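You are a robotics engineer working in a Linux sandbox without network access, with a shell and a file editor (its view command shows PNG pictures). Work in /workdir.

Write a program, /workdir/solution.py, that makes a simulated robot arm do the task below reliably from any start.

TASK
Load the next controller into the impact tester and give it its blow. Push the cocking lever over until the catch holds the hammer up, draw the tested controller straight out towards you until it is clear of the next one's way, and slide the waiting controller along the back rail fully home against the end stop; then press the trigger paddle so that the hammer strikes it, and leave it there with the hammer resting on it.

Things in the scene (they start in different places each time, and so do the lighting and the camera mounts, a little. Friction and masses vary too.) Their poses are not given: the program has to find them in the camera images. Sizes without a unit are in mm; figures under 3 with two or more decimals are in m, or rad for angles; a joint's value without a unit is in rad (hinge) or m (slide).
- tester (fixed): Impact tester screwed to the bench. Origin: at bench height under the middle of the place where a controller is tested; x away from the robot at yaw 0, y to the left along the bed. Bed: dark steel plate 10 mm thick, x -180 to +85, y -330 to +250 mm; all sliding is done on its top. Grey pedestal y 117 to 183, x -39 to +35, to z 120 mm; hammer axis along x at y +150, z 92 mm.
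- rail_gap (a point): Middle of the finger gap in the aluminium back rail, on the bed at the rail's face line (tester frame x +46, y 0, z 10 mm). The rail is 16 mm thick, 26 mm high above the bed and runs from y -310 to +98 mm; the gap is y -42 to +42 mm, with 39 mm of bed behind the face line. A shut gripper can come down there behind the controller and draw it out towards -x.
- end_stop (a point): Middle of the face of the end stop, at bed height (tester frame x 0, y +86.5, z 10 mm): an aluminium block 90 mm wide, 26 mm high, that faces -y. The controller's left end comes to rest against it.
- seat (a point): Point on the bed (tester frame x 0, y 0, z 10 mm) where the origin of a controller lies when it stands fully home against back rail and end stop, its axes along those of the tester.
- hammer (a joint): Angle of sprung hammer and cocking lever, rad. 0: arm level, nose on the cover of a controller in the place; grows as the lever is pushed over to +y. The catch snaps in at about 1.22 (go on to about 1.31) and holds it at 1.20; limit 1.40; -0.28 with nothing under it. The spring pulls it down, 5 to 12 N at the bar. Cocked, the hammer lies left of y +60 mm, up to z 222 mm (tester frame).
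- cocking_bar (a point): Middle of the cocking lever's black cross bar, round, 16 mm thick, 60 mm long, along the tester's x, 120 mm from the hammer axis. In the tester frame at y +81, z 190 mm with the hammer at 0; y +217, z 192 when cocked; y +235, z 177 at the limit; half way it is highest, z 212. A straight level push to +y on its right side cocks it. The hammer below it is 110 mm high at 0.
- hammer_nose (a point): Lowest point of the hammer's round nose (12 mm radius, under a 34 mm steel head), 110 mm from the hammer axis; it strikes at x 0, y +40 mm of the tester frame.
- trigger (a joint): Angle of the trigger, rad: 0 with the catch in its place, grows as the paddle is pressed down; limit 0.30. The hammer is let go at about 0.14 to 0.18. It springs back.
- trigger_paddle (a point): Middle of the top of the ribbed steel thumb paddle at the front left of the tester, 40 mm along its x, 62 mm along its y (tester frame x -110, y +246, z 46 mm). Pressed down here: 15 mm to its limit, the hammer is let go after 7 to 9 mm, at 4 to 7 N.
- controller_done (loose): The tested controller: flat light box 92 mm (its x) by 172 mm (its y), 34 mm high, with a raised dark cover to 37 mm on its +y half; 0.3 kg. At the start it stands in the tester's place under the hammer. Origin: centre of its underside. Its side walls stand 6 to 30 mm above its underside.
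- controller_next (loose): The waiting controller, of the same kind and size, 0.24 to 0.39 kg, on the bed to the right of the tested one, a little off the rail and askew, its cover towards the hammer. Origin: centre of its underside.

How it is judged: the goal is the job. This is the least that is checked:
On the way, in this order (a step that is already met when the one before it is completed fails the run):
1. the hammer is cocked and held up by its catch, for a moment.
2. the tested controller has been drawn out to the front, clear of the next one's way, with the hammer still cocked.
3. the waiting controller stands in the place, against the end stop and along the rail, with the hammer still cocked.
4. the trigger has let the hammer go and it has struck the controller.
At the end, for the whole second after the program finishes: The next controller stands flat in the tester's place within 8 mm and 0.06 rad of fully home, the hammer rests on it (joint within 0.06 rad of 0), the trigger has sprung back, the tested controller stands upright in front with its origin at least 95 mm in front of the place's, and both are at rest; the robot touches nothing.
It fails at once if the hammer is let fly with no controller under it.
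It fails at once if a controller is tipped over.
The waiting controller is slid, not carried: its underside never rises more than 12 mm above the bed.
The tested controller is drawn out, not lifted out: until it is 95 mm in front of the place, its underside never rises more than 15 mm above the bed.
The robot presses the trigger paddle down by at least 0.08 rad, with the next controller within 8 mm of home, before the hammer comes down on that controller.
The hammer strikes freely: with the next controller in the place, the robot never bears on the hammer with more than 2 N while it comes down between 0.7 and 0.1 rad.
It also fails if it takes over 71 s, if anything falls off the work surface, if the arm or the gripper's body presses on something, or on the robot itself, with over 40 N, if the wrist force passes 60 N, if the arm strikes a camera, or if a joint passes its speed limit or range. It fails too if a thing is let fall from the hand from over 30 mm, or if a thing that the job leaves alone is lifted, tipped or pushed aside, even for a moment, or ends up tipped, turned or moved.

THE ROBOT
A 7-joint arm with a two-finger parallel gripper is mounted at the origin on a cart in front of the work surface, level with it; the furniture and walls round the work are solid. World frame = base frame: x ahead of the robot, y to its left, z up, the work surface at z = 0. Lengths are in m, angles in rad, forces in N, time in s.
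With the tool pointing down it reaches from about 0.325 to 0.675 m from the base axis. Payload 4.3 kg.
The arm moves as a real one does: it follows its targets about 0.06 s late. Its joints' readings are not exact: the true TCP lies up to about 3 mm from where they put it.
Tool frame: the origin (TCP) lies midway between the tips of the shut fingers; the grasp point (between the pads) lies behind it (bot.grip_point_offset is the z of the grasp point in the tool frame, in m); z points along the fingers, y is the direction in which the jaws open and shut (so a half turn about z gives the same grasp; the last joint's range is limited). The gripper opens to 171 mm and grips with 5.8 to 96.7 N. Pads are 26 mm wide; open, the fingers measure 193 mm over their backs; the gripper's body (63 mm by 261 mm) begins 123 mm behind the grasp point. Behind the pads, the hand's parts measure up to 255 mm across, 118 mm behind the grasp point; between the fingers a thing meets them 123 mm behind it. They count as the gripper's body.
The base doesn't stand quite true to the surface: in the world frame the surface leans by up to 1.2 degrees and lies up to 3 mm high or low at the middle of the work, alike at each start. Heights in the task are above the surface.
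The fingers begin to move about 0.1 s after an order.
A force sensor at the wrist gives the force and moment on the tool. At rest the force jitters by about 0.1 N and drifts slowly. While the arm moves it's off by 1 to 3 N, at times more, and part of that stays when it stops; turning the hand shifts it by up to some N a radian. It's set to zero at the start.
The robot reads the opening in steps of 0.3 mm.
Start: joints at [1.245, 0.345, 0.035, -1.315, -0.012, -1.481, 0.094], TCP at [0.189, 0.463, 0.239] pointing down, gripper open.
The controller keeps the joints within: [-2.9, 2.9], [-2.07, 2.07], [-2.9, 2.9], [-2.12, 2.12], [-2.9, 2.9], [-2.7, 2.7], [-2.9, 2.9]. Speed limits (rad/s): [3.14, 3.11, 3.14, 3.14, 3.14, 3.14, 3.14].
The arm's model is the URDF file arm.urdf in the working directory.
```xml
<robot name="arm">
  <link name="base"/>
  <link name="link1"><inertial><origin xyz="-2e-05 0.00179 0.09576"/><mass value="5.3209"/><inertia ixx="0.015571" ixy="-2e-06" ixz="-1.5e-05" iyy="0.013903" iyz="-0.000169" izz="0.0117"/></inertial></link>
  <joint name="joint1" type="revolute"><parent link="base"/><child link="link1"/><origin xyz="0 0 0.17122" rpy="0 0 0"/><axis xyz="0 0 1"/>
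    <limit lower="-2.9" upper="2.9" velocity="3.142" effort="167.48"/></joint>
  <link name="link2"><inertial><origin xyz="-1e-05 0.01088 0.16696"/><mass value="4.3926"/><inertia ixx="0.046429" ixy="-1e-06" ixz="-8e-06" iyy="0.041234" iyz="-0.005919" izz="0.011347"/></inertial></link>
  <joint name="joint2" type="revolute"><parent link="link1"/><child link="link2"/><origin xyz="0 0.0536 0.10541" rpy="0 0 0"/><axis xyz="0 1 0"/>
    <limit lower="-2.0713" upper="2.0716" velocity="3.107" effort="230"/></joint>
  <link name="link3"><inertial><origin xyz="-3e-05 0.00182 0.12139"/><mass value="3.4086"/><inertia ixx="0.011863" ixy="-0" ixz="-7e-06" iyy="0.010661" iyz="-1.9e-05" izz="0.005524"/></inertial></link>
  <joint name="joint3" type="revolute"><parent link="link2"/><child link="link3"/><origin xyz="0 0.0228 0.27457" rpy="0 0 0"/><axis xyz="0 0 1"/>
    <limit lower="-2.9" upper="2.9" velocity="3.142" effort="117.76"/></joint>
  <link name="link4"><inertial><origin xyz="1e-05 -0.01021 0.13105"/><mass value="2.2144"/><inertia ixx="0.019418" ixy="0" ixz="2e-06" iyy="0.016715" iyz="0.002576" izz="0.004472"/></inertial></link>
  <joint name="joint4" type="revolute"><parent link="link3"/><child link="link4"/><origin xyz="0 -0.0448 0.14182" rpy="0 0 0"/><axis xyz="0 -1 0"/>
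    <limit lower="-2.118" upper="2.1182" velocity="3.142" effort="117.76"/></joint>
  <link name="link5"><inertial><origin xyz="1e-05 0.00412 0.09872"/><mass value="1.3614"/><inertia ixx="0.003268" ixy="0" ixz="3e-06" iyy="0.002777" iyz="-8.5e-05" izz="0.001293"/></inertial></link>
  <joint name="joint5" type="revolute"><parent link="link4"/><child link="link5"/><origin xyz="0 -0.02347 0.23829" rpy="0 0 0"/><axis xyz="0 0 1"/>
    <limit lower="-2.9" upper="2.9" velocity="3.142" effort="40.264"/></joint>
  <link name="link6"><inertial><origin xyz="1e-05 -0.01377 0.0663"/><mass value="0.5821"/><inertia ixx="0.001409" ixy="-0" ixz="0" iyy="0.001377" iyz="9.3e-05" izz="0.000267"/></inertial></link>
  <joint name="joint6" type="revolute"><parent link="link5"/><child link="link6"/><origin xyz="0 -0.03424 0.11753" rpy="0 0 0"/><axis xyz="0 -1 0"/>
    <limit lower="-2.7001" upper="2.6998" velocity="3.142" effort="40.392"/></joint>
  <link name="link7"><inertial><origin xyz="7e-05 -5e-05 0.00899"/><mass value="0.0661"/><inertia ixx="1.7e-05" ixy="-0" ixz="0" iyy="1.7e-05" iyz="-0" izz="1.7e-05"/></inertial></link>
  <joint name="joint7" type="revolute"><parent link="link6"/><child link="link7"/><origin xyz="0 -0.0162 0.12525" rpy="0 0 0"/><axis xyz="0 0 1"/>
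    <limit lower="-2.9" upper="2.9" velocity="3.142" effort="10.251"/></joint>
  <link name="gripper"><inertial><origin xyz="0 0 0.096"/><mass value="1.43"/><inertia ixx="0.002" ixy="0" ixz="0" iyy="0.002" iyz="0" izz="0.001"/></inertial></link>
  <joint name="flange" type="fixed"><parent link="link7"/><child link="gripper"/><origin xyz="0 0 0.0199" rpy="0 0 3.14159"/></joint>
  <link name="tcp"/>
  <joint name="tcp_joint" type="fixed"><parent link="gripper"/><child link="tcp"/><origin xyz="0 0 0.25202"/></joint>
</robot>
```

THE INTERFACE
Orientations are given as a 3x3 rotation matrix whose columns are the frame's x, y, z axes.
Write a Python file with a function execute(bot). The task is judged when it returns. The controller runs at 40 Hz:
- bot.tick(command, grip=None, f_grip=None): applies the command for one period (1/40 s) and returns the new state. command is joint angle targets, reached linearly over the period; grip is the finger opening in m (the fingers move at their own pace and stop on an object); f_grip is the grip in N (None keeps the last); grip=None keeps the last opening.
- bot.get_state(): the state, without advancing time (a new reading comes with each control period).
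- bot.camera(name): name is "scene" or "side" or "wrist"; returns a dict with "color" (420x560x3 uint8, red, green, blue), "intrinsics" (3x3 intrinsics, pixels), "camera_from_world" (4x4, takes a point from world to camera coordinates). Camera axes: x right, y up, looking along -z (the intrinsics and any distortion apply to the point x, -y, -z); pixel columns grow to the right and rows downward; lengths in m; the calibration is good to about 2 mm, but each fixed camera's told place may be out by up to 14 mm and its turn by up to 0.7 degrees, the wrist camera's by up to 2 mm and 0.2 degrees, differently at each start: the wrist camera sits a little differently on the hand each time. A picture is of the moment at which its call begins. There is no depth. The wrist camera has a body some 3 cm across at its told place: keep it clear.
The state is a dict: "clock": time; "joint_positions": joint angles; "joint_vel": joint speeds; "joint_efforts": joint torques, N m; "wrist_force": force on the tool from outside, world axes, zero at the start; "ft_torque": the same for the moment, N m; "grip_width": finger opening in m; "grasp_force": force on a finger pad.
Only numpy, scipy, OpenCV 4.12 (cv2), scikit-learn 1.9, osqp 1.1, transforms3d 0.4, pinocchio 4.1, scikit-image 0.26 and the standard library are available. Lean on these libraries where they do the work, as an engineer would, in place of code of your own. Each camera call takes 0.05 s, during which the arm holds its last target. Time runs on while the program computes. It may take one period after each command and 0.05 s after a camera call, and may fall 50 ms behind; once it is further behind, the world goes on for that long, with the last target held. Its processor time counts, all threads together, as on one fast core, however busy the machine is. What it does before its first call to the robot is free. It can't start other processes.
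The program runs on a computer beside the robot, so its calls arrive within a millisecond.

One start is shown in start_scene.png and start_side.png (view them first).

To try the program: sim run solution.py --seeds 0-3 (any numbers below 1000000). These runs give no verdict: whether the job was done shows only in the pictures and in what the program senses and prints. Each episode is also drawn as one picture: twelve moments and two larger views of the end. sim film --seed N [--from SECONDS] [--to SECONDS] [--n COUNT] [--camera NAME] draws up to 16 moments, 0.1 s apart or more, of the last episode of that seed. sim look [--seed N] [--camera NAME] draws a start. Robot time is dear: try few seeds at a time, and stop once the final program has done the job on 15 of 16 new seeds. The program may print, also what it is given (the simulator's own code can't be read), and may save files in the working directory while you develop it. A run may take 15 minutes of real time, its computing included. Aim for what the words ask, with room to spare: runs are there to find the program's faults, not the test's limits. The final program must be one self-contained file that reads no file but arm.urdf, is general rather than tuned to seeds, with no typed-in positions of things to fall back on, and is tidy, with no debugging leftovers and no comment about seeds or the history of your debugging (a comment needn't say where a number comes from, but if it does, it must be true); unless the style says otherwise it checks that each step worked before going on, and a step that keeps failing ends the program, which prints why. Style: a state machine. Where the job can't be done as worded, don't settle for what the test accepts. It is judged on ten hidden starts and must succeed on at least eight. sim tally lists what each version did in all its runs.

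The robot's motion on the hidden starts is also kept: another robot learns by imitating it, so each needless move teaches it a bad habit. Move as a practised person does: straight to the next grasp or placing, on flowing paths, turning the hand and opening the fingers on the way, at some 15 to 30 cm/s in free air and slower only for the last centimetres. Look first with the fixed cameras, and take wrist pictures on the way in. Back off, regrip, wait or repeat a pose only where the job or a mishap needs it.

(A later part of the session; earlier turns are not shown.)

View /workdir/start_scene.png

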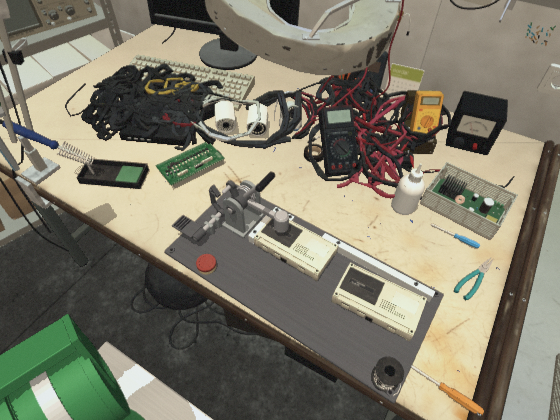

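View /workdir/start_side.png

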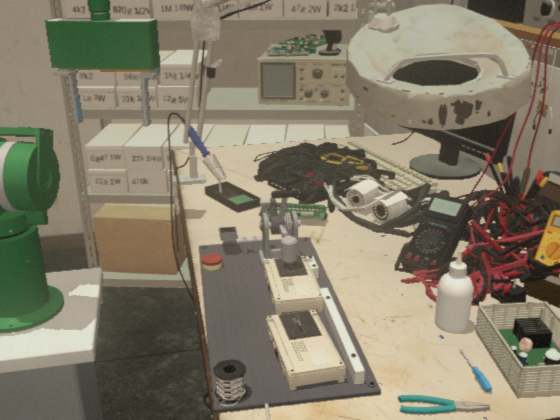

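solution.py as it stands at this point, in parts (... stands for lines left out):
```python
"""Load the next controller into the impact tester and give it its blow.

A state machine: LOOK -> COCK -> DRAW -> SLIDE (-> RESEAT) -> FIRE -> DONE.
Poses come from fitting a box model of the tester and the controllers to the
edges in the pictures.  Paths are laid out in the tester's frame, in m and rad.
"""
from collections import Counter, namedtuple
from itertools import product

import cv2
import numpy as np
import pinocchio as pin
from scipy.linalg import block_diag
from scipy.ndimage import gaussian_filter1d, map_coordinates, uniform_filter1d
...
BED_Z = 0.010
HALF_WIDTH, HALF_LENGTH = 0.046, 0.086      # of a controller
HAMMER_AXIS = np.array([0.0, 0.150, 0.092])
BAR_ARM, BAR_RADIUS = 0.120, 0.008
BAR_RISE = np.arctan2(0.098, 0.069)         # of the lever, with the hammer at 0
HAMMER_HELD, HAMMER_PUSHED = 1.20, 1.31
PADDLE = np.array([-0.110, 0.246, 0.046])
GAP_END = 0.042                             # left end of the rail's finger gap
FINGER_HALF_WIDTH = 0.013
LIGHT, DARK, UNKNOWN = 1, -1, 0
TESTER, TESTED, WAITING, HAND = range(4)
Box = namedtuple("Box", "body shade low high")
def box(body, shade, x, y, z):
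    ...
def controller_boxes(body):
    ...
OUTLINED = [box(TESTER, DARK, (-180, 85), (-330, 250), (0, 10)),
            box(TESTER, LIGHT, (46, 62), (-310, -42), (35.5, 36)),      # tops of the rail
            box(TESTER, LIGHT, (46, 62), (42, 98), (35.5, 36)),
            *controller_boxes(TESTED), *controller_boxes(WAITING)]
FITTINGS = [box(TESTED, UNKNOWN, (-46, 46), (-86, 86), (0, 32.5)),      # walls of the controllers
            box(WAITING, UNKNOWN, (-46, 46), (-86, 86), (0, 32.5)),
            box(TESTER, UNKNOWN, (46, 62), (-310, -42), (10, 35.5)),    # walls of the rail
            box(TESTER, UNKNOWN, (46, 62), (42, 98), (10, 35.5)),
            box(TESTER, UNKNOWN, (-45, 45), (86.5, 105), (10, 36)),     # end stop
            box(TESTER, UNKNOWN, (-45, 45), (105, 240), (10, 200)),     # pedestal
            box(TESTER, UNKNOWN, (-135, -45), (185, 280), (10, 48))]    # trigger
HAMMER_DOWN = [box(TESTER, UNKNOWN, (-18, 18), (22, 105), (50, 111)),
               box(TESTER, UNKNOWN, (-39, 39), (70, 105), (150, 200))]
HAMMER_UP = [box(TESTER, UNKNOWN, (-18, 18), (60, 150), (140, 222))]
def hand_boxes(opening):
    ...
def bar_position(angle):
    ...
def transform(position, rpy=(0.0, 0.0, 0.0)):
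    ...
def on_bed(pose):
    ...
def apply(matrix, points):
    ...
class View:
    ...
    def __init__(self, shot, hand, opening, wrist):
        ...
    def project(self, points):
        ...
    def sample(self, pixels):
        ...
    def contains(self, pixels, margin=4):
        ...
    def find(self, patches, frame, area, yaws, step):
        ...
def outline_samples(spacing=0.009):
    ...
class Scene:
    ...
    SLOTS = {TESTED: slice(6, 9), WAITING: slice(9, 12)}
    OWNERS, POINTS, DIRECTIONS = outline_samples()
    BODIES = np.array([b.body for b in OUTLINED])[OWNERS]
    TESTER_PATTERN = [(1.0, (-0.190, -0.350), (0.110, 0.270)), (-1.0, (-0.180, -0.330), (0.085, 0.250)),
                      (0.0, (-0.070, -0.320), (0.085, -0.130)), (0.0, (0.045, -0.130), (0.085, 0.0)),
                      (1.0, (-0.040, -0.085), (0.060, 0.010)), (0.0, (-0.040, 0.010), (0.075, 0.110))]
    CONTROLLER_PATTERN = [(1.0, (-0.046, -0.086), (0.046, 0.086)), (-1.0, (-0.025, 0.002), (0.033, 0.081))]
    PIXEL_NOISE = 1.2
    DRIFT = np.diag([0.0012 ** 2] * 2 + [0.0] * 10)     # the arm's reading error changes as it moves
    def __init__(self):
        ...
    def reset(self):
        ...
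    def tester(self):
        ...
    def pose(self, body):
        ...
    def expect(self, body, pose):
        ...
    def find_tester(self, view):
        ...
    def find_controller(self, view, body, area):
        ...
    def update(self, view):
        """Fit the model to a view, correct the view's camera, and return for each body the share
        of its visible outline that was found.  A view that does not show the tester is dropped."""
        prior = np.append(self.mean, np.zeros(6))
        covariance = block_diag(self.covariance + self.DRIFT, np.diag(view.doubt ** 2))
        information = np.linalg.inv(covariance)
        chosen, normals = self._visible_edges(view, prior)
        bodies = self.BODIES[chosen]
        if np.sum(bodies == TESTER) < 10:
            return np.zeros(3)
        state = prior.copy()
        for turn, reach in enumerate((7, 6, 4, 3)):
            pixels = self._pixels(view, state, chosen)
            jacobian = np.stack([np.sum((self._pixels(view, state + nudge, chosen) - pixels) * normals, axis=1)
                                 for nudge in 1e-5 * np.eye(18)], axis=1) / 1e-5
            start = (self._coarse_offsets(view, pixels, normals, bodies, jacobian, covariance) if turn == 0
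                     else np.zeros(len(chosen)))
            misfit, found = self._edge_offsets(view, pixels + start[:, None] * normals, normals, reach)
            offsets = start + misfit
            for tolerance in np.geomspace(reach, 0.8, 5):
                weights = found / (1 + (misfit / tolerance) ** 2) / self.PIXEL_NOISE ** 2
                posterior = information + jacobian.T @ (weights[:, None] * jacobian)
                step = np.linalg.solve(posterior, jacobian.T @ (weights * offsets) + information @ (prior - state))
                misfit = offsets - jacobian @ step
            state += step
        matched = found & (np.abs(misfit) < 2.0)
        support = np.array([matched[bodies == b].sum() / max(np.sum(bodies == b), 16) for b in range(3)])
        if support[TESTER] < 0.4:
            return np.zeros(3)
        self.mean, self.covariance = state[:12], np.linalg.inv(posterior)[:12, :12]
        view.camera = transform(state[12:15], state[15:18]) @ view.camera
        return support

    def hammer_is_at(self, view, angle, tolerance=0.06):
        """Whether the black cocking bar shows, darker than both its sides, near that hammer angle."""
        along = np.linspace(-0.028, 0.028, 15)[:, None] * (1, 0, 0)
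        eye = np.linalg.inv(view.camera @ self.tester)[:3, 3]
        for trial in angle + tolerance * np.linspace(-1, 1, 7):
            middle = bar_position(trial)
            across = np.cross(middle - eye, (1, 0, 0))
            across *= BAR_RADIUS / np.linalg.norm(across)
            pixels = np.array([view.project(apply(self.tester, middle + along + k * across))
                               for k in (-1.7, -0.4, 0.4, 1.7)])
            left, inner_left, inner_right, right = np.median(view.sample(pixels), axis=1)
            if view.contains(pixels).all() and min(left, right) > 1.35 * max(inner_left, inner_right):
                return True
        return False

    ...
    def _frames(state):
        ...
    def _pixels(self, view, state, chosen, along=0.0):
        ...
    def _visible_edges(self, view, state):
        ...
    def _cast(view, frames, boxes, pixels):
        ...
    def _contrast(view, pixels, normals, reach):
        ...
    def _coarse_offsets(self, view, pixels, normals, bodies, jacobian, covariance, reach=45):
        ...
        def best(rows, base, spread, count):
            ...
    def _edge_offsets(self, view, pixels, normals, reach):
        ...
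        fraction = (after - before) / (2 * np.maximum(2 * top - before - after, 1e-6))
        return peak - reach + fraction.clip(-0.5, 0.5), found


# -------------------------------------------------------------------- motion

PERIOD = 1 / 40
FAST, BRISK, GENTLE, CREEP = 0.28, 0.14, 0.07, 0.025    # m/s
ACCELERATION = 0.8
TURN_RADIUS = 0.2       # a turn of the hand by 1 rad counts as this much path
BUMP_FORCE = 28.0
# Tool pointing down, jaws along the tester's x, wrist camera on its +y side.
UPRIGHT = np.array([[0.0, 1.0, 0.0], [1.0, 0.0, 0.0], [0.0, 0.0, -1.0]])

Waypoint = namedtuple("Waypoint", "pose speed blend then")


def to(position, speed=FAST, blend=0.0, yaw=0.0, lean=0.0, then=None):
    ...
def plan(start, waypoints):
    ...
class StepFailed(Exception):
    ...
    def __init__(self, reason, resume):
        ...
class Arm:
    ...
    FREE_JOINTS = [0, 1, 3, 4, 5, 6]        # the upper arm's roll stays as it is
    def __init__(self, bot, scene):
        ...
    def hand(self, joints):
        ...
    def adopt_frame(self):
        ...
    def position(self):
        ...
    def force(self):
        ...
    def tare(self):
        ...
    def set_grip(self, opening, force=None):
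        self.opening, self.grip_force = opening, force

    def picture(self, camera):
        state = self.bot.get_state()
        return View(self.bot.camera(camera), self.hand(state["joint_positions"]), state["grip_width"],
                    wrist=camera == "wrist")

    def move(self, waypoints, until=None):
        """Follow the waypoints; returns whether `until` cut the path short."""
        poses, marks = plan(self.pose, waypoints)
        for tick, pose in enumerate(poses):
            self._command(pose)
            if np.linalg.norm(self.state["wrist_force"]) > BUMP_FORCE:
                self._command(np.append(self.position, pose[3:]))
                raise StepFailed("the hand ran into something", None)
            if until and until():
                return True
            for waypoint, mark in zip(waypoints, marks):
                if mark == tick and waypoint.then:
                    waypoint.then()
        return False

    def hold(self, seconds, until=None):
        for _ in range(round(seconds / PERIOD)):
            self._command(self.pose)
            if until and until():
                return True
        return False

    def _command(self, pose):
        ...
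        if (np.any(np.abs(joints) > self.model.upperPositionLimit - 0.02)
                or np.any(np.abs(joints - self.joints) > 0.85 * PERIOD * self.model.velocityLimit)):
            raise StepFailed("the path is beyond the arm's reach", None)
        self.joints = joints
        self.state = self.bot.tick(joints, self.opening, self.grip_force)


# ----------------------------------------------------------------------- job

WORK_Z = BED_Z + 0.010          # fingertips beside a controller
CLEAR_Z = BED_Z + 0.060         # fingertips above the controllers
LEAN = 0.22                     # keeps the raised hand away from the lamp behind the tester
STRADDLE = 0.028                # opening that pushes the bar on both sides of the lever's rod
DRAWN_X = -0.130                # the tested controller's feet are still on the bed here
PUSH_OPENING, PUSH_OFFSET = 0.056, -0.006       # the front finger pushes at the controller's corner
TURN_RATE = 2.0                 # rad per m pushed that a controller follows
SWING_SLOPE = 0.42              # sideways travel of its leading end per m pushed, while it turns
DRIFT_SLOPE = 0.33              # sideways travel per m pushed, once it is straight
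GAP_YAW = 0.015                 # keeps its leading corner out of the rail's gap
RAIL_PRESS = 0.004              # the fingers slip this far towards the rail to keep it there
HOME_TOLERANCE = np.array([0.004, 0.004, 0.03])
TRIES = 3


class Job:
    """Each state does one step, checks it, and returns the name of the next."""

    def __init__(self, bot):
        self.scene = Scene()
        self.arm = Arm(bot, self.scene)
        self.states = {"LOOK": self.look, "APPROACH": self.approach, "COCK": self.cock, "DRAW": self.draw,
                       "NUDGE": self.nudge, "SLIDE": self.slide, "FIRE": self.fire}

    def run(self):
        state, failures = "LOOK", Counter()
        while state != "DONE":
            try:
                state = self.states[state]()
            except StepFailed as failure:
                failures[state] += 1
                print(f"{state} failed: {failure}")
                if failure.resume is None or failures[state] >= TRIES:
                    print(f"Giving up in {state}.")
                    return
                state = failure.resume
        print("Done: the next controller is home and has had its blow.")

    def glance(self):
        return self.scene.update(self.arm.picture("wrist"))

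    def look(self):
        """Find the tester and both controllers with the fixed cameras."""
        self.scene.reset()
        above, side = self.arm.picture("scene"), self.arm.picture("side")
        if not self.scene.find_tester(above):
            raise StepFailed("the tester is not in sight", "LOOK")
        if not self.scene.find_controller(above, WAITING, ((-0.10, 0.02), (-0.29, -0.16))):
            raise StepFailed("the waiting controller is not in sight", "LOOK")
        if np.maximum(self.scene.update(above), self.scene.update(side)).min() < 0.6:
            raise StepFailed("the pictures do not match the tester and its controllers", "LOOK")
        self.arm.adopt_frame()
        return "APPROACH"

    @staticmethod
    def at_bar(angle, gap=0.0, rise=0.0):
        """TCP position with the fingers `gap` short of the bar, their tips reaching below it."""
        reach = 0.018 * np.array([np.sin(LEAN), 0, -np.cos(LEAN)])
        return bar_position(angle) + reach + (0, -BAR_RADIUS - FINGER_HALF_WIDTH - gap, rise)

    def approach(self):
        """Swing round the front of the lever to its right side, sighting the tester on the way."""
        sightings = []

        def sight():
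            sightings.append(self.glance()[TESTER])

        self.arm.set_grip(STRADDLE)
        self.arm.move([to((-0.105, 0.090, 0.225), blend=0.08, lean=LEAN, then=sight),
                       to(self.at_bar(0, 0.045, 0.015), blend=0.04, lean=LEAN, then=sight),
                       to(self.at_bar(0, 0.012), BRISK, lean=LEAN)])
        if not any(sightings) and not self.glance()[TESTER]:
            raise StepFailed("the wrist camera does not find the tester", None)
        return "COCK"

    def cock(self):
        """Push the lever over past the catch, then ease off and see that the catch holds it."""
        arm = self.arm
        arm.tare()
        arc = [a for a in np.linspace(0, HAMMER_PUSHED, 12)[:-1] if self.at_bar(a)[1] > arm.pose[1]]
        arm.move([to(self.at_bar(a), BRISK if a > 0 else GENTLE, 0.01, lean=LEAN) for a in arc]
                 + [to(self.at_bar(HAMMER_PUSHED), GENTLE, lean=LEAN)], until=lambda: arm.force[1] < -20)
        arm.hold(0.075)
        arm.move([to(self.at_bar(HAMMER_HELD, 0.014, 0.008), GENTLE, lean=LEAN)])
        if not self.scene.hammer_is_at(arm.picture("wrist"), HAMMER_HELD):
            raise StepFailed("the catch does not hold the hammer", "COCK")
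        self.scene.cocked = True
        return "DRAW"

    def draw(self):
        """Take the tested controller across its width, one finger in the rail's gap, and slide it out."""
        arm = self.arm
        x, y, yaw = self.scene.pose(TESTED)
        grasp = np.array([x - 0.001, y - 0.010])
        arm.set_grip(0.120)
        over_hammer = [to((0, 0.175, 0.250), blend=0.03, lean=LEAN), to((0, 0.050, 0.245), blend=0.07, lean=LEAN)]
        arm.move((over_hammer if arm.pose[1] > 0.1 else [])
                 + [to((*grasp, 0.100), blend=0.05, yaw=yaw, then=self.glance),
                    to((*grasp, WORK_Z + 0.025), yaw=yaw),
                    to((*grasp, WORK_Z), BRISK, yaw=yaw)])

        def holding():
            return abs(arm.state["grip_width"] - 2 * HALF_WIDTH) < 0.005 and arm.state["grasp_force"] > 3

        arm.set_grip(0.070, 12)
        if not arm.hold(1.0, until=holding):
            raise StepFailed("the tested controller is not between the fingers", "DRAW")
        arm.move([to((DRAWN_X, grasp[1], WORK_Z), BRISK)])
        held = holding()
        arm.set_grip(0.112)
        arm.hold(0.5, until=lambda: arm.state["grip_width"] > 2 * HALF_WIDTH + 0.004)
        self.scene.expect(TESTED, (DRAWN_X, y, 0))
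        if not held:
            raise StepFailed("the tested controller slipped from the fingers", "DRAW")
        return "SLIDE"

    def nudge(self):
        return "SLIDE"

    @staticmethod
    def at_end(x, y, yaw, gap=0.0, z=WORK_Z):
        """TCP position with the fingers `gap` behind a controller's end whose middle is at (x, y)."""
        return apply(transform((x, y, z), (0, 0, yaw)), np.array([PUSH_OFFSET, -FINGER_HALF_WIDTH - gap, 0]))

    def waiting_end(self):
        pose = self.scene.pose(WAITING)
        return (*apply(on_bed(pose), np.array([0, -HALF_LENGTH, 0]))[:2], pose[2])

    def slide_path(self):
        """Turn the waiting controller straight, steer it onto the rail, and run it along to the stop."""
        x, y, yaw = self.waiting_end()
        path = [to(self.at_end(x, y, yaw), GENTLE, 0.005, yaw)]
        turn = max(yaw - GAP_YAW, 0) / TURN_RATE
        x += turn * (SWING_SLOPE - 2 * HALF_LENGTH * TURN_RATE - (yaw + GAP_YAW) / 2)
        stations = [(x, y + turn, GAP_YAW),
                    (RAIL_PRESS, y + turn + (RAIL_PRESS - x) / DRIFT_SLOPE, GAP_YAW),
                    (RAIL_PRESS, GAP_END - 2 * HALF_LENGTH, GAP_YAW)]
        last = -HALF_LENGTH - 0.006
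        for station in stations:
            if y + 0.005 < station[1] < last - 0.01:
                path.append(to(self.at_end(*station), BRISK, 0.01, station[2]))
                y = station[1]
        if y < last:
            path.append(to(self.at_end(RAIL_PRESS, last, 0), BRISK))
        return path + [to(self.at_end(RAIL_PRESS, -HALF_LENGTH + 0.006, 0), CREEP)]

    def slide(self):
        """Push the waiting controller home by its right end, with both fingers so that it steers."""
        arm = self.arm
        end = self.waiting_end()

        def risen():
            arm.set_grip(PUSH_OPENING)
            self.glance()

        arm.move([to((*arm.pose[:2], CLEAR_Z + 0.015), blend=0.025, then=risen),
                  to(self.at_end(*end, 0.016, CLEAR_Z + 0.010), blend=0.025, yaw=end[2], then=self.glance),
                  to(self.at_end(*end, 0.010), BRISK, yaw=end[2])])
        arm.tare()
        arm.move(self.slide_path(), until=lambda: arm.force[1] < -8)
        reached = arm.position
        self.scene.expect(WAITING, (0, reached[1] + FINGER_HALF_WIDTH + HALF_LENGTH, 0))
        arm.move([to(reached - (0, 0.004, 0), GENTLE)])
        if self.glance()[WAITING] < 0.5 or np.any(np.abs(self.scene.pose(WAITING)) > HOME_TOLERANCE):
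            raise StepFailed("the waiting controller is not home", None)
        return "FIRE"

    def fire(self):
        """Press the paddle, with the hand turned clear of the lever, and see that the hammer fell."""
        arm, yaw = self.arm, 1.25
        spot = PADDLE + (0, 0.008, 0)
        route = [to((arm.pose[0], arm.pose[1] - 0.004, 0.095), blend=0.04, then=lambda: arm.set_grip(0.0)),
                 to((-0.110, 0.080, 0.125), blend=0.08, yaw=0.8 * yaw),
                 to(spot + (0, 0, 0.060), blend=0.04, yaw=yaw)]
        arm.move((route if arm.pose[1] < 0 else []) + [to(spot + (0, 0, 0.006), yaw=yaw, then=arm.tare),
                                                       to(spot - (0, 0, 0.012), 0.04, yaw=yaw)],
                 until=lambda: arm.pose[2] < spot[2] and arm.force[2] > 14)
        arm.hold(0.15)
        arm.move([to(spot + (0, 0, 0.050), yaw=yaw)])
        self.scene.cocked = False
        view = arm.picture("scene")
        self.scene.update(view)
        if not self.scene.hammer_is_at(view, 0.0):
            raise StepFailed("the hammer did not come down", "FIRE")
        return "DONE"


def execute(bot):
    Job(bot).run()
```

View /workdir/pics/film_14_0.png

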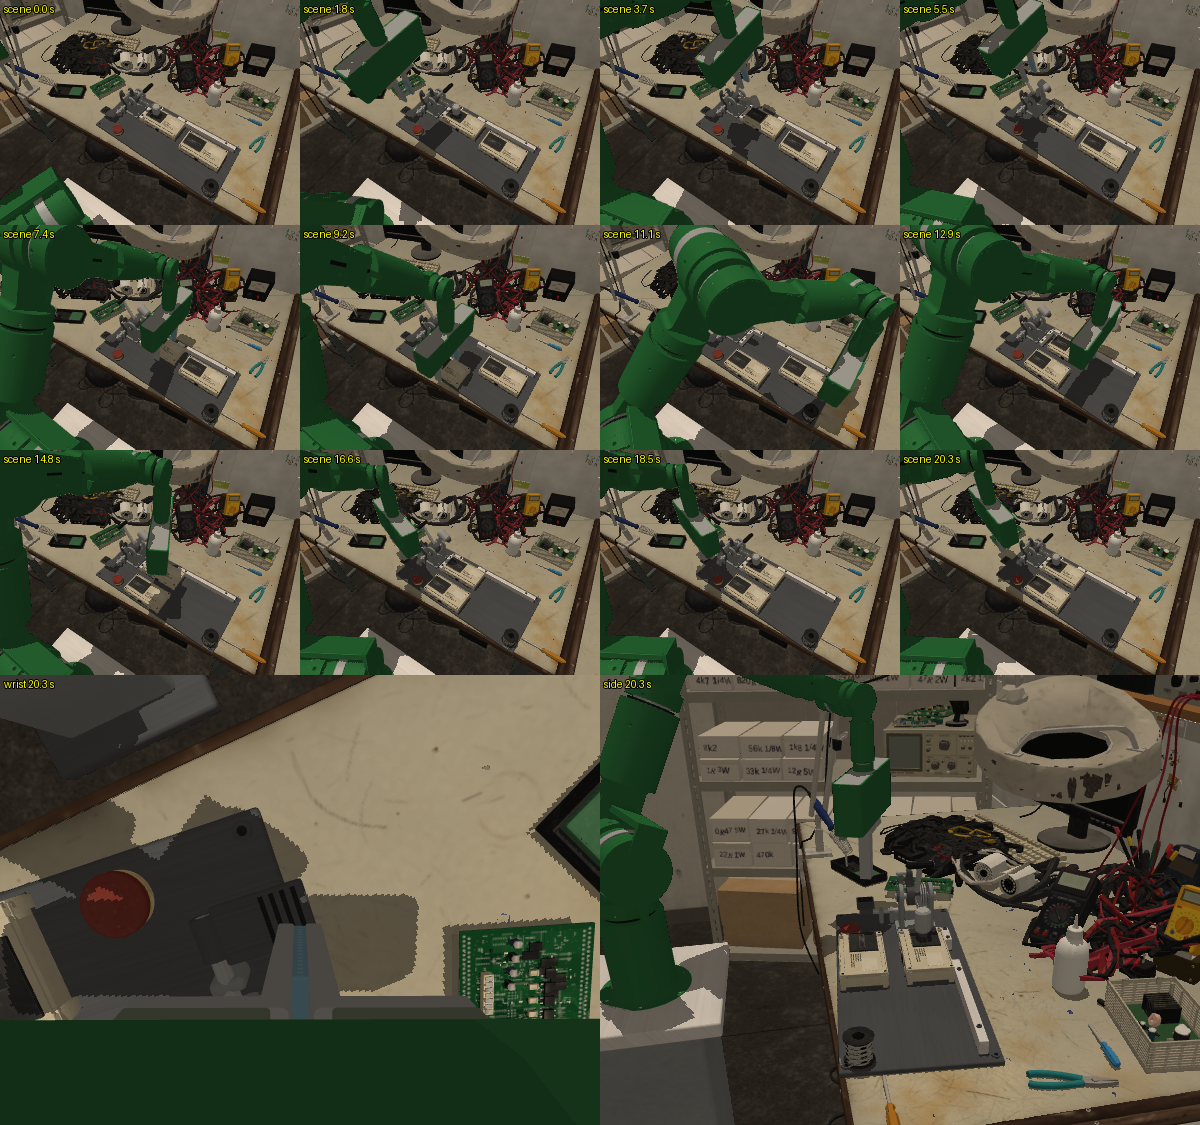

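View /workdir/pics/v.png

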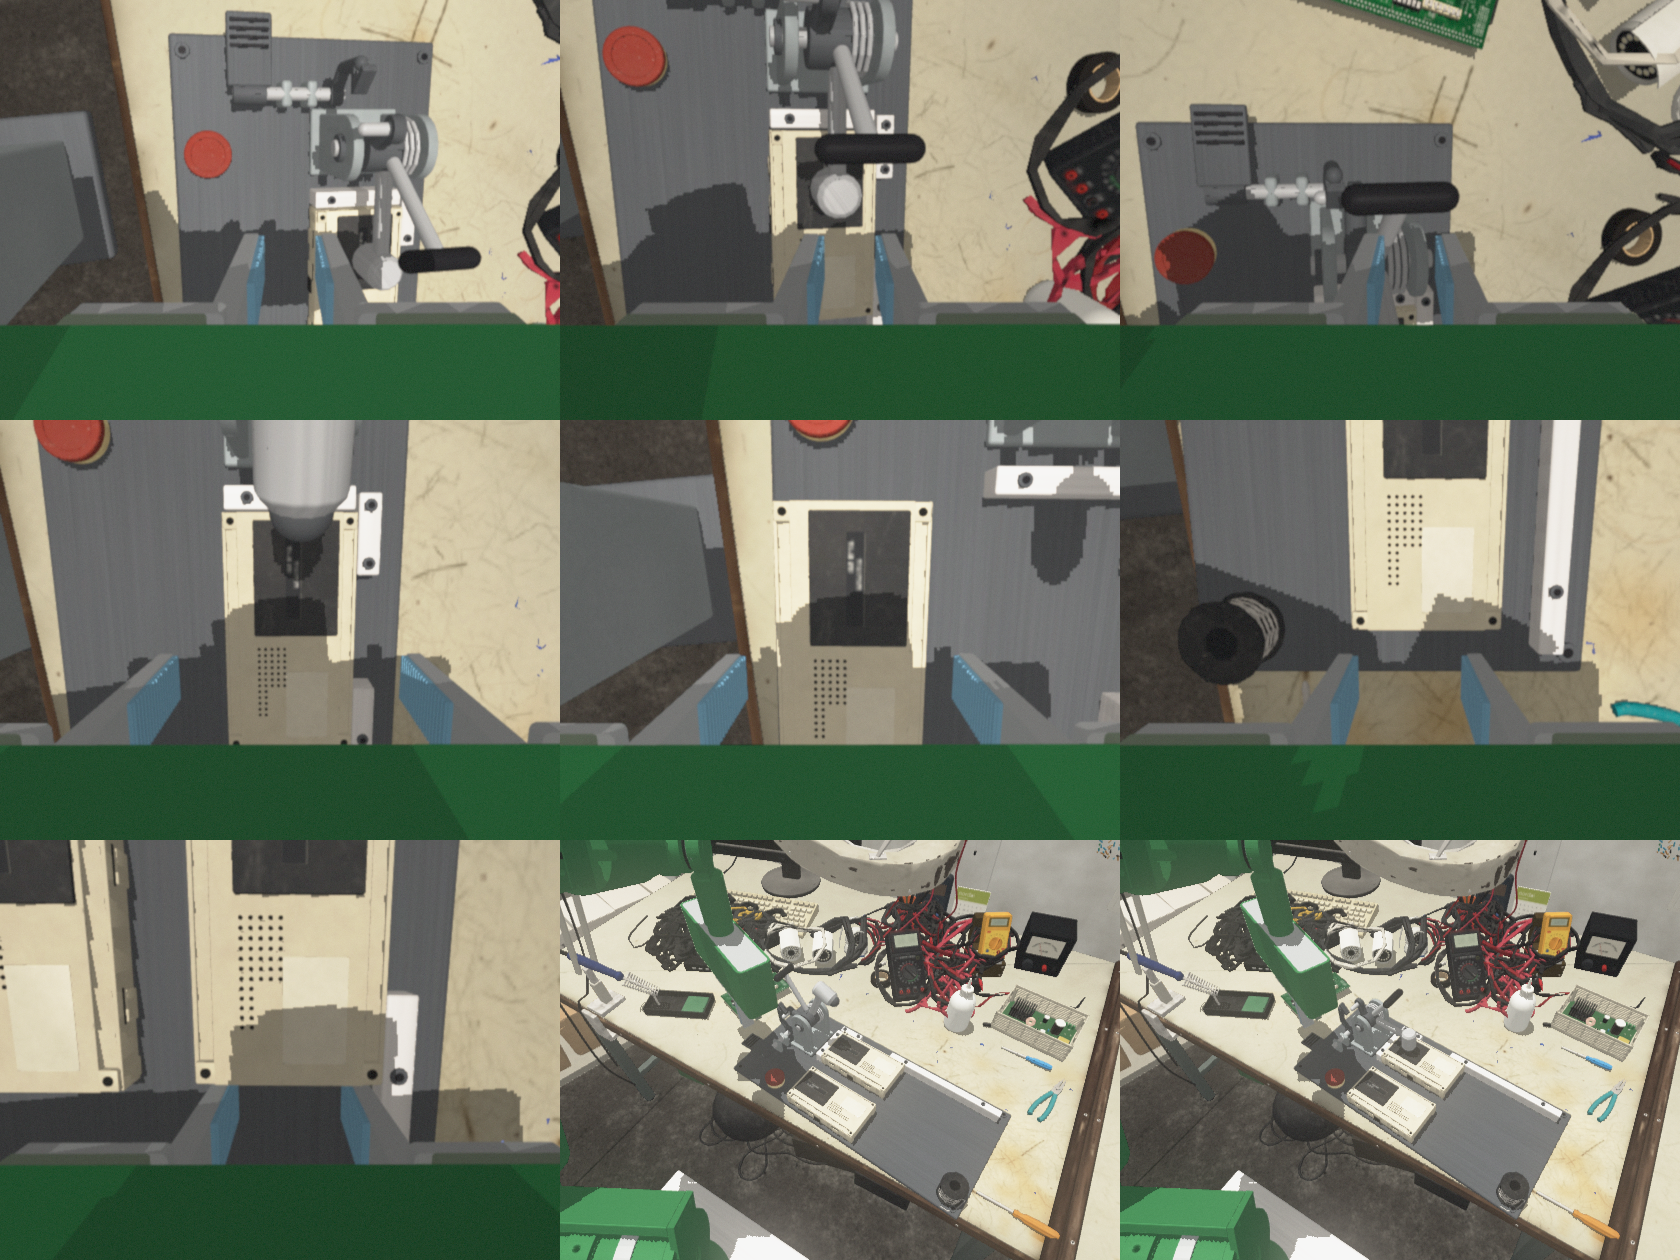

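```bash
cd /workdir; python - <<'E'
s=open('solution.py').read()
s=s.replace('''A state machine: LOOK -> COCK -> DRAW -> SLIDE (-> RESEAT) -> FIRE -> DONE.
''','''A state machine: LOOK -> APPROACH -> COCK -> DRAW -> SLIDE -> FIRE -> DONE, with
STRAIGHTEN before the slide for a controller that lies too far askew, and RESEAT
after it for one that did not get home.
''')
s=s.replace('''A view that does not show the tester is dropped."""''','''A view that does not fit the model is dropped."""''')
s=s.replace('''        if np.sum(bodies == TESTER) < 10:
''','''        if len(chosen) < 20 or not np.any(bodies == TESTER):
''').replace("        if support[TESTER] < 0.4:\n","        if matched[bodies == TESTER].mean() < 0.4:\n")
s=s.replace("min(left, right) > 1.35 * max(inner_left, inner_right):","max(inner_left, inner_right) < min(left / 1.35, right / 1.35, 85):")
s=s.replace("0.28, 0.14, 0.07, 0.025","0.28, 0.15, 0.07, 0.025").replace("BUMP_FORCE = 28.0","BUMP_FORCE = 35.0\nYIELD_FORCE, YIELD_RATE = 3.0, 0.001    # N, and m/s per N beyond that")
a=s.index("    def move(self, waypoints");b=s.index("    def hold(self")
s=s[:a]+'''    def move(self, waypoints, until=None, yielding=False):
        """Follow the waypoints; returns whether `until` cut the path short.  A `yielding` hand
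        gives way upwards rather than press what it holds onto the bed."""
        poses, marks = plan(self.pose, waypoints)
        for tick, pose in enumerate(poses):
            self._command(pose)
            bumped = np.linalg.norm(self.state["wrist_force"]) > BUMP_FORCE
            if bumped or (until and until()):
                self._command(np.append(self.position, pose[3:]), check_speed=False)
                if bumped:
                    raise StepFailed("the hand ran into something", None)
                return True
            if yielding:
                poses[:, 2] += YIELD_RATE * PERIOD * max(self.force[2] - YIELD_FORCE, 0)
            for waypoint, mark in zip(waypoints, marks):
                if mark == tick and waypoint.then:
                    waypoint.then()
        return False

'''.replace(", check_speed=False","")+s[b:]
a=s.index("# ----------------------------------------------------------------------- job")
s=s[:a]+'''# ----------------------------------------------------------------------- job

WORK_Z = BED_Z + 0.012          # fingertips beside a controller
CLEAR_Z = BED_Z + 0.072         # fingertips travelling over the controllers
LEAN = 0.22                     # keeps the raised hand away from the lamp behind the tester
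STRADDLE = 0.028                # opening that pushes the bar on both sides of the lever's rod
DRAWN_X = -0.130                # the tested controller's feet are still on the bed here
PUSH_OPENING = 0.056
PUSH_OFFSET = -0.006            # puts the front finger at the controller's corner
TURN_RATE = 2.0                 # rad per m pushed that a controller follows
SWING_SLOPE = 0.42              # sideways travel of its leading end per m pushed, while it turns
DRIFT_SLOPE = 0.33              # sideways travel per m pushed, once it is straight
GAP_YAW = 0.015                 # keeps its leading corner out of the rail's gap
RAIL_PRESS = 0.004              # the fingers slip this far towards the rail to keep it there
STOP_FORCE = 7.0
FIRE_YAW = 1.25                 # turns the hand's body clear of the cocked lever
HOME_TOLERANCE = np.array([0.004, 0.004, 0.03])
TRIES = 3


class Job:
    """Each state does one step, checks it, and returns the name of the next."""

    def __init__(self, bot):
        self.scene = Scene()
        self.arm = Arm(bot, self.scene)
        self.failures = Counter()
        self.states = {"LOOK": self.look, "APPROACH": self.approach, "COCK": self.cock, "DRAW": self.draw,
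                       "STRAIGHTEN": self.straighten, "SLIDE": self.slide, "RESEAT": self.reseat,
                       "FIRE": self.fire}

    def run(self):
        state = "LOOK"
        while state != "DONE":
            try:
                state = self.states[state]()
            except StepFailed as failure:
                self.failures[state] += 1
                print(f"{state} failed: {failure}.")
                if failure.resume is None or self.failures[state] >= TRIES:
                    print(f"Giving up in {state}.")
                    return
                state = failure.resume
        print("Done: the next controller is home and has had its blow.")

    # States

    def look(self):
        """Find the tester and both controllers with the fixed cameras."""
        self.scene.reset()
        above, side = self.arm.picture("scene"), self.arm.picture("side")
        if not self.scene.find_tester(above):
            raise StepFailed("the tester is not in sight", "LOOK")
        if not self.scene.find_controller(above, WAITING, ((-0.10, 0.02), (-0.29, -0.16))):
            raise StepFailed("the waiting controller is not in sight", "LOOK")
        if np.maximum(self.scene.update(above), self.scene.update(side)).min() < 0.6:
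            raise StepFailed("the pictures do not match the tester and its controllers", "LOOK")
        self.arm.adopt_frame()
        return "APPROACH"

    def approach(self):
        """Swing round the front of the lever to its right side, sighting the tester on the way."""
        sightings = []
        self.arm.set_grip(STRADDLE)
        self.arm.move([to((-0.105, 0.080, 0.230), blend=0.08, lean=LEAN),
                       to(self.at_bar(0, 0.045, 0.015), blend=0.04, lean=LEAN,
                          then=lambda: sightings.append(self.glance()[TESTER])),
                       to(self.at_bar(0, 0.012), BRISK, lean=LEAN)])
        if max(sightings) < 0.5 and self.glance()[TESTER] < 0.5:
            raise StepFailed("the wrist camera does not find the tester", None)
        return "COCK"

    def cock(self):
        """Push the lever over past the catch, then ease off and see that the catch holds it."""
        arm = self.arm
        angles = np.linspace(0, HAMMER_PUSHED + 0.04 * self.failures["COCK"], 12)
        arm.tare()
        arm.move([to(self.at_bar(a), BRISK, 0.01, lean=LEAN) for a in angles[:-1] if self.at_bar(a)[1] > arm.pose[1]]
                 + [to(self.at_bar(angles[-1]), GENTLE, lean=LEAN)], until=lambda: arm.force[1] < -20)
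        arm.hold(0.075)
        arm.move([to(self.at_bar(HAMMER_HELD, 0.016, 0.006), GENTLE, lean=LEAN)])
        view = arm.picture("wrist")
        self.scene.update(view)
        if not self.scene.hammer_is_at(view, HAMMER_HELD):
            raise StepFailed("the catch does not hold the hammer", "COCK")
        self.scene.cocked = True
        return "DRAW"

    def draw(self):
        """Take the tested controller across its width, one finger in the rail's gap, and slide it out."""
        grasp_y = -0.010
        if self.failures["DRAW"]:
            self.refind(TESTED, ((DRAWN_X - 0.01, 0.01), (-0.025, 0.025)))
            route = []
        else:
            route = [to((0, 0.175, 0.250), blend=0.03, lean=LEAN), to((0, 0.050, 0.245), blend=0.07, lean=LEAN)]
        self.arm.set_grip(0.118)
        self.take(TESTED, grasp_y, route, "DRAW")
        self.arm.move([to((DRAWN_X, self.arm.pose[1], self.arm.pose[2]), BRISK)], yielding=True)
        self.let_go(TESTED, grasp_y, "DRAW")
        return "SLIDE" if self.steers_clear() else "STRAIGHTEN"

    def straighten(self):
        """Turn the waiting controller straight, as near the rail as a finger behind it allows."""
        grasp_y = 0.035
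        self.take(WAITING, grasp_y, [self.lift()], "STRAIGHTEN")
        self.arm.move([to((-0.026, self.arm.pose[1], self.arm.pose[2]), GENTLE)], yielding=True)
        self.let_go(WAITING, grasp_y, "STRAIGHTEN")
        if not self.steers_clear():
            raise StepFailed("the tested controller is in the waiting one's way", None)
        return "SLIDE"

    def slide(self):
        """Push the waiting controller home by its right end, with both fingers so that it steers."""
        arm = self.arm
        x, y, yaw = self.waiting_end()
        arm.move([self.lift(then=lambda: arm.set_grip(PUSH_OPENING)),
                  to(self.at_end(x, y, yaw, 0.016, CLEAR_Z), blend=0.03, yaw=yaw, then=self.glance),
                  to(self.at_end(x, y, yaw, 0.010), BRISK, yaw=yaw)])
        arm.tare()
        arm.move(self.slide_path(), until=lambda: arm.force[1] < -STOP_FORCE)
        x, y, _ = arm.position
        self.scene.expect(WAITING, (min(x - PUSH_OFFSET, 0), y + FINGER_HALF_WIDTH + HALF_LENGTH, 0))
        arm.move([to((x, y - 0.004, WORK_Z), GENTLE)])
        return self.check_home()

    def reseat(self):
        """Take the waiting controller through the rail's gap and set it against rail and stop."""
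        arm = self.arm
        grasp_y = float(np.clip(-self.scene.pose(WAITING)[1] / 2, 0, 0.022))
        arm.move([self.lift(blend=0.0)])
        arm.set_grip(0.110)
        arm.hold(0.6, until=lambda: arm.state["grip_width"] > 0.105)
        self.take(WAITING, grasp_y, [], "RESEAT")
        z = arm.pose[2]
        arm.move([to((-0.004, arm.pose[1], z), GENTLE, 0.003), to((-0.004, grasp_y - 0.004, z), GENTLE)],
                 yielding=True)
        for axis, goal in ((0, 0.004), (1, grasp_y + 0.004)):
            target = arm.pose[:3].copy()
            target[axis] = goal
            arm.tare()
            arm.move([to(target, CREEP / 2)], until=lambda: arm.force[axis] < -STOP_FORCE)
        self.let_go(WAITING, grasp_y, "RESEAT")
        arm.move([self.lift(blend=0.0)])
        return self.check_home()

    def fire(self):
        """Press the paddle, and see that the hammer has come down on a controller that is home."""
        arm = self.arm
        spot = PADDLE + (0, 0.013, 0)       # the fingers' near edge bears on the paddle's middle
        depth = 0.012 + 0.002 * self.failures["FIRE"]
        route = [] if self.failures["FIRE"] else [
            to((*arm.pose[:2], 0.095), blend=0.04, then=lambda: arm.set_grip(0.0)),
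            to((spot[0], 0.080, 0.125), blend=0.08, yaw=0.8 * FIRE_YAW),
            to(spot + (0, 0, 0.060), blend=0.04, yaw=FIRE_YAW)]
        arm.move(route + [to(spot + (0, 0, 0.005), yaw=FIRE_YAW, then=arm.tare),
                          to(spot - (0, 0, depth), 0.035, yaw=FIRE_YAW)],
                 until=lambda: arm.pose[2] < spot[2] and arm.force[2] > 24)
        arm.hold(0.15)
        arm.move([to(spot + (0, 0, 0.050), yaw=FIRE_YAW)])
        self.scene.cocked = False
        self.scene.expect(WAITING, self.scene.pose(WAITING))
        view = arm.picture("scene")
        support = self.scene.update(view)
        if not self.scene.hammer_is_at(view, 0.0):
            raise StepFailed("the hammer did not come down", "FIRE")
        if support[WAITING] < 0.5 or not self.is_home(slack=1.5):
            raise StepFailed("the controller has left its place", None)
        return "DONE"

    # Looking

    def glance(self):
        return self.scene.update(self.arm.picture("wrist"))

    def refind(self, body, area):
        """After a mishap, rise and search `area` for a controller."""
        x, y = np.mean(area, axis=1)
        self.arm.move([self.lift(then=lambda: self.arm.set_grip(0.118)), to((x, y - 0.060, 0.150))])
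        view = self.arm.picture("wrist")
        if not self.scene.find_controller(view, body, area) or self.scene.update(view)[body] < 0.5:
            raise StepFailed("a controller is not where it should be", None)

    def is_home(self, slack=1.0):
        return np.all(np.abs(self.scene.pose(WAITING)) < slack * HOME_TOLERANCE)

    def check_home(self):
        y = self.scene.pose(WAITING)[1]
        if self.glance()[WAITING] < 0.6:
            self.refind(WAITING, ((-0.05, 0.01), (y - 0.05, y + 0.05)))
        if not self.is_home():
            near = self.scene.pose(WAITING)[1] > -0.048
            raise StepFailed("the waiting controller is not home", "RESEAT" if near else "SLIDE")
        return "FIRE"

    # Cocking

    @staticmethod
    def at_bar(angle, gap=0.0, rise=0.0):
        """TCP position with the fingers `gap` short of the bar.  Their tips reach below it, less
        and less as it turns, so that it rolls on them instead of rubbing."""
        reach = (0.025 - BAR_RADIUS * angle) * np.array([np.sin(LEAN), 0, -np.cos(LEAN)])
        return bar_position(angle) + reach + (0, -BAR_RADIUS - FINGER_HALF_WIDTH - gap, rise)

    # Sliding a controller between the fingers

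    def lift(self, blend=0.025, then=None):
        x, y, z, _, _, yaw = self.arm.pose
        return to((x, y, max(z, CLEAR_Z)), blend=blend, yaw=yaw, then=then)

    def holding(self):
        state = self.arm.state
        return abs(state["grip_width"] - 2 * HALF_WIDTH) < 0.005 and state["grasp_force"] > 3

    def take(self, body, grasp_y, route, retry):
        """Come down astride a controller at `grasp_y` along it, and grip it lightly."""
        arm, pose = self.arm, self.scene.pose(body)
        x, y, _ = apply(on_bed(pose), np.array([-0.001, grasp_y, 0]))
        arm.move(route + [to((x, y, CLEAR_Z), blend=0.03, yaw=pose[2]),
                          to((x, y, WORK_Z + 0.030), yaw=pose[2], then=self.glance),
                          to((x, y, WORK_Z), BRISK, yaw=pose[2])])
        arm.tare()
        arm.set_grip(0.070, 8)
        if not arm.hold(1.0, until=self.holding):
            self.open_fingers()
            raise StepFailed("the controller is not between the fingers", retry)
        arm.pose[2] = arm.position[2]

    def open_fingers(self):
        self.arm.set_grip(0.110)
        self.arm.hold(0.6, until=lambda: self.arm.state["grip_width"] > 2 * HALF_WIDTH + 0.005)

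    def let_go(self, body, grasp_y, retry):
        held = self.holding()
        self.open_fingers()
        if not held:
            raise StepFailed("the controller slipped from the fingers", retry)
        x, y, _ = self.arm.position
        self.scene.expect(body, (x, y - grasp_y, 0))

    # Pushing the waiting controller

    @staticmethod
    def at_end(x, y, yaw, gap=0.0, z=WORK_Z):
        """TCP position with the fingers `gap` behind a controller's end whose middle is at (x, y)."""
        return apply(transform((x, y, z), (0, 0, yaw)), np.array([PUSH_OFFSET, -FINGER_HALF_WIDTH - gap, 0]))

    def waiting_end(self):
        pose = self.scene.pose(WAITING)
        return (*apply(on_bed(pose), np.array([0, -HALF_LENGTH, 0]))[:2], pose[2])

    def steers_clear(self):
        """Whether a push can steer the waiting controller's leading corner past the tested one."""
        waiting, tested = self.scene.pose(WAITING), self.scene.pose(TESTED)
        corner = apply(on_bed(waiting), np.array([-HALF_WIDTH, HALF_LENGTH, 0]))
        run = tested[1] - HALF_LENGTH - corner[1]
        gain = 0.8 * run * min(DRIFT_SLOPE, SWING_SLOPE - waiting[2])
        return corner[0] + gain > tested[0] + HALF_WIDTH + 0.003

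    def slide_path(self):
        """Turn the waiting controller straight, steer it onto the rail, and run it along to the stop."""
        x, y, yaw = self.waiting_end()
        path = [to(self.at_end(x, y, yaw), GENTLE, 0.005, yaw)]
        turn = max(yaw - GAP_YAW, 0) / TURN_RATE
        x += turn * (SWING_SLOPE - 2 * HALF_LENGTH * TURN_RATE - (yaw + GAP_YAW) / 2)
        straight = (x, y + turn, GAP_YAW)
        on_rail = (RAIL_PRESS, y + turn + (RAIL_PRESS - x) / DRIFT_SLOPE, GAP_YAW)
        across_gap = (RAIL_PRESS, GAP_END - 2 * HALF_LENGTH - 0.003, GAP_YAW)
        near_stop = -HALF_LENGTH - 0.005
        for station in (straight, on_rail, across_gap):
            if y + 0.005 < station[1] < near_stop - 0.01:
                path.append(to(self.at_end(*station), BRISK, 0.01, station[2]))
                y = station[1]
        return path + [to(self.at_end(RAIL_PRESS, near_stop, 0), GENTLE),
                       to(self.at_end(RAIL_PRESS, -HALF_LENGTH + 0.008, 0), CREEP)]


def execute(bot):
    Job(bot).run()
'''
open('solution.py','w').write(s)
w=open('dev/wrap.py').read()
w=w.replace("    finally:\n","""    finally:
        out=''
        for k in dict.fromkeys(r[0] for r in L['t']):
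            F=np.array([r[4] for r in L['t'] if r[0]==k]);out+=' %s %s'%(k,F[np.abs(F).argmax(0),[0,1,2]])
        print('F',out,'maxq7 %.2f'%np.abs([r[7][6] for r in L['t']]).max())
""")
open('dev/wrap.py','w').write(w)
E
cat solution.py dev/wrap.py > dev/run.py; sim run dev/run.py --seeds 6,9 || sim run dev/run.py --seeds 6
```

```text
seed 6: ran (18.92 s)
  peaks (forces smoothed over 0.04 s; joint_speed as a share of its limit): {'wrist_N': 22.87, 'joint_speed': 0.3}
  printed:
    > LOOK 0.00
        scene [100.  100.   95.9] [ 555.4  -26.6    0.4   -7.7    8.1  -15.9   -0.9    0.2   -5.6  -20.6 -225.4  268. ]
        side [100. 100. 100.] [ 554.8  -25.6    0.7  -19.6    9.4  -25.3   -0.8   -0.2   -6.5  -22.2 -225.8  257.3]
    > APPROACH 0.10
        wrist [100. 100.   0.] [ 547.5  -35.5    0.2  -23.4   12.6  -28.8   -1.    -0.9   -8.2  -22.2 -225.9  257.6]
    > COCK 2.98
        wrist [100.   0.   0.] [ 546.3  -35.2    0.7  -22.1   14.2  -35.    -1.    -1.    -7.3  -22.2 -225.9  257.8]
    > DRAW 5.05
        wrist [100. 100.   0.] [ 547.1  -35.8    0.8  -21.1   14.4  -35.4   -1.1   -1.5   -5.8  -22.2 -225.9  258. ]
    > SLIDE 8.75
        wrist [ 94.2   0.  100. ] [ 549.8  -34.6    0.5  -19.    14.9  -36.3 -130.9   -2.5    0.   -21.7 -226.3  255.6]
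        wrist [ 93.8  68.8 100. ] [ 549.3  -34.7    0.7  -19.6   16.5  -36.8 -130.6   -3.4    9.3   -0.4   -0.4    5.6]
    > FIRE 13.60
        scene [100.  97. 100.] [ 549.5  -34.9    0.7  -20.    16.7  -36.1 -130.7   -2.8    6.6   -0.9    1.3   -3.7]
    Done: the next controller is home and has had its blow.
    F  APPROACH [-2.6 -2.5  1.9] COCK [  6.9 -16.8  18.2] DRAW [ 7.5 -2.5 17.8] SLIDE [-2.3 -9.8  2.9] FIRE [-4.8  5.1 14.6] maxq7 2.29
seed 9: ran (18.9 s, 0.05 s of it while the program computed)
  peaks (forces smoothed over 0.04 s; joint_speed as a share of its limit): {'wrist_N': 21.85, 'joint_speed': 0.32}
  printed:
    > LOOK 0.00
        scene [ 98.7 100.   97.8] [ 551.8  -33.4    0.3   -5.3    8.9   55.8   -0.7   -0.    -4.1  -41.2 -218.4   15.7]
        side [ 99.4 100.  100. ] [ 550.3  -30.8    0.3   -8.3   13.3   59.9   -0.6    0.2   -8.3  -41.3 -218.4   15.7]
    > APPROACH 0.15
        wrist [ 94.7 100.    0. ] [ 556.5  -40.3   -0.9  -11.9   12.2   53.3   -1.    -0.3   -9.1  -41.4 -218.5   16.2]
    > COCK 3.08
        wrist [97.7  0.   0. ] [ 555.3  -40.    -0.8  -12.1   14.2   45.6   -1.    -0.5   -7.7  -41.3 -218.6   16.9]
    > DRAW 5.15
        wrist [100. 100.   0.] [ 556.2  -40.4   -0.6  -10.7   15.    44.8   -1.5   -1.    -6.1  -41.4 -218.6   17.3]
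    > SLIDE 8.85
        wrist [ 89.1   0.  100. ] [ 558.9  -40.1   -0.2  -11.2   15.1   44.4 -130.9   -1.1    0.   -41.5 -218.6   16.7]
        wrist [ 93.8  68.8 100. ] [ 558.2  -40.1   -0.   -11.7   16.4   44.  -130.    -0.8    8.8   -0.2    0.2    4.5]
    > FIRE 13.57
        scene [ 98.7  95.5 100. ] [ 558.   -40.1   -0.   -12.1   16.5   44.1 -130.1   -0.6   11.    -0.5    1.8  -12.1]
    Done: the next controller is home and has had its blow.
    F  APPROACH [-1.7  2.5  2. ] COCK [  9.  -19.1  17.1] DRAW [ 5.3  1.9 16.4] SLIDE [ 2.  -9.4  4.3] FIRE [-3.2  3.9 14.7] maxq7 2.37
seed 6 drawn, picture: /workdir/pics/film_16_6.png
seed 9 drawn, picture: /workdir/pics/film_16_9.png
2 run
```

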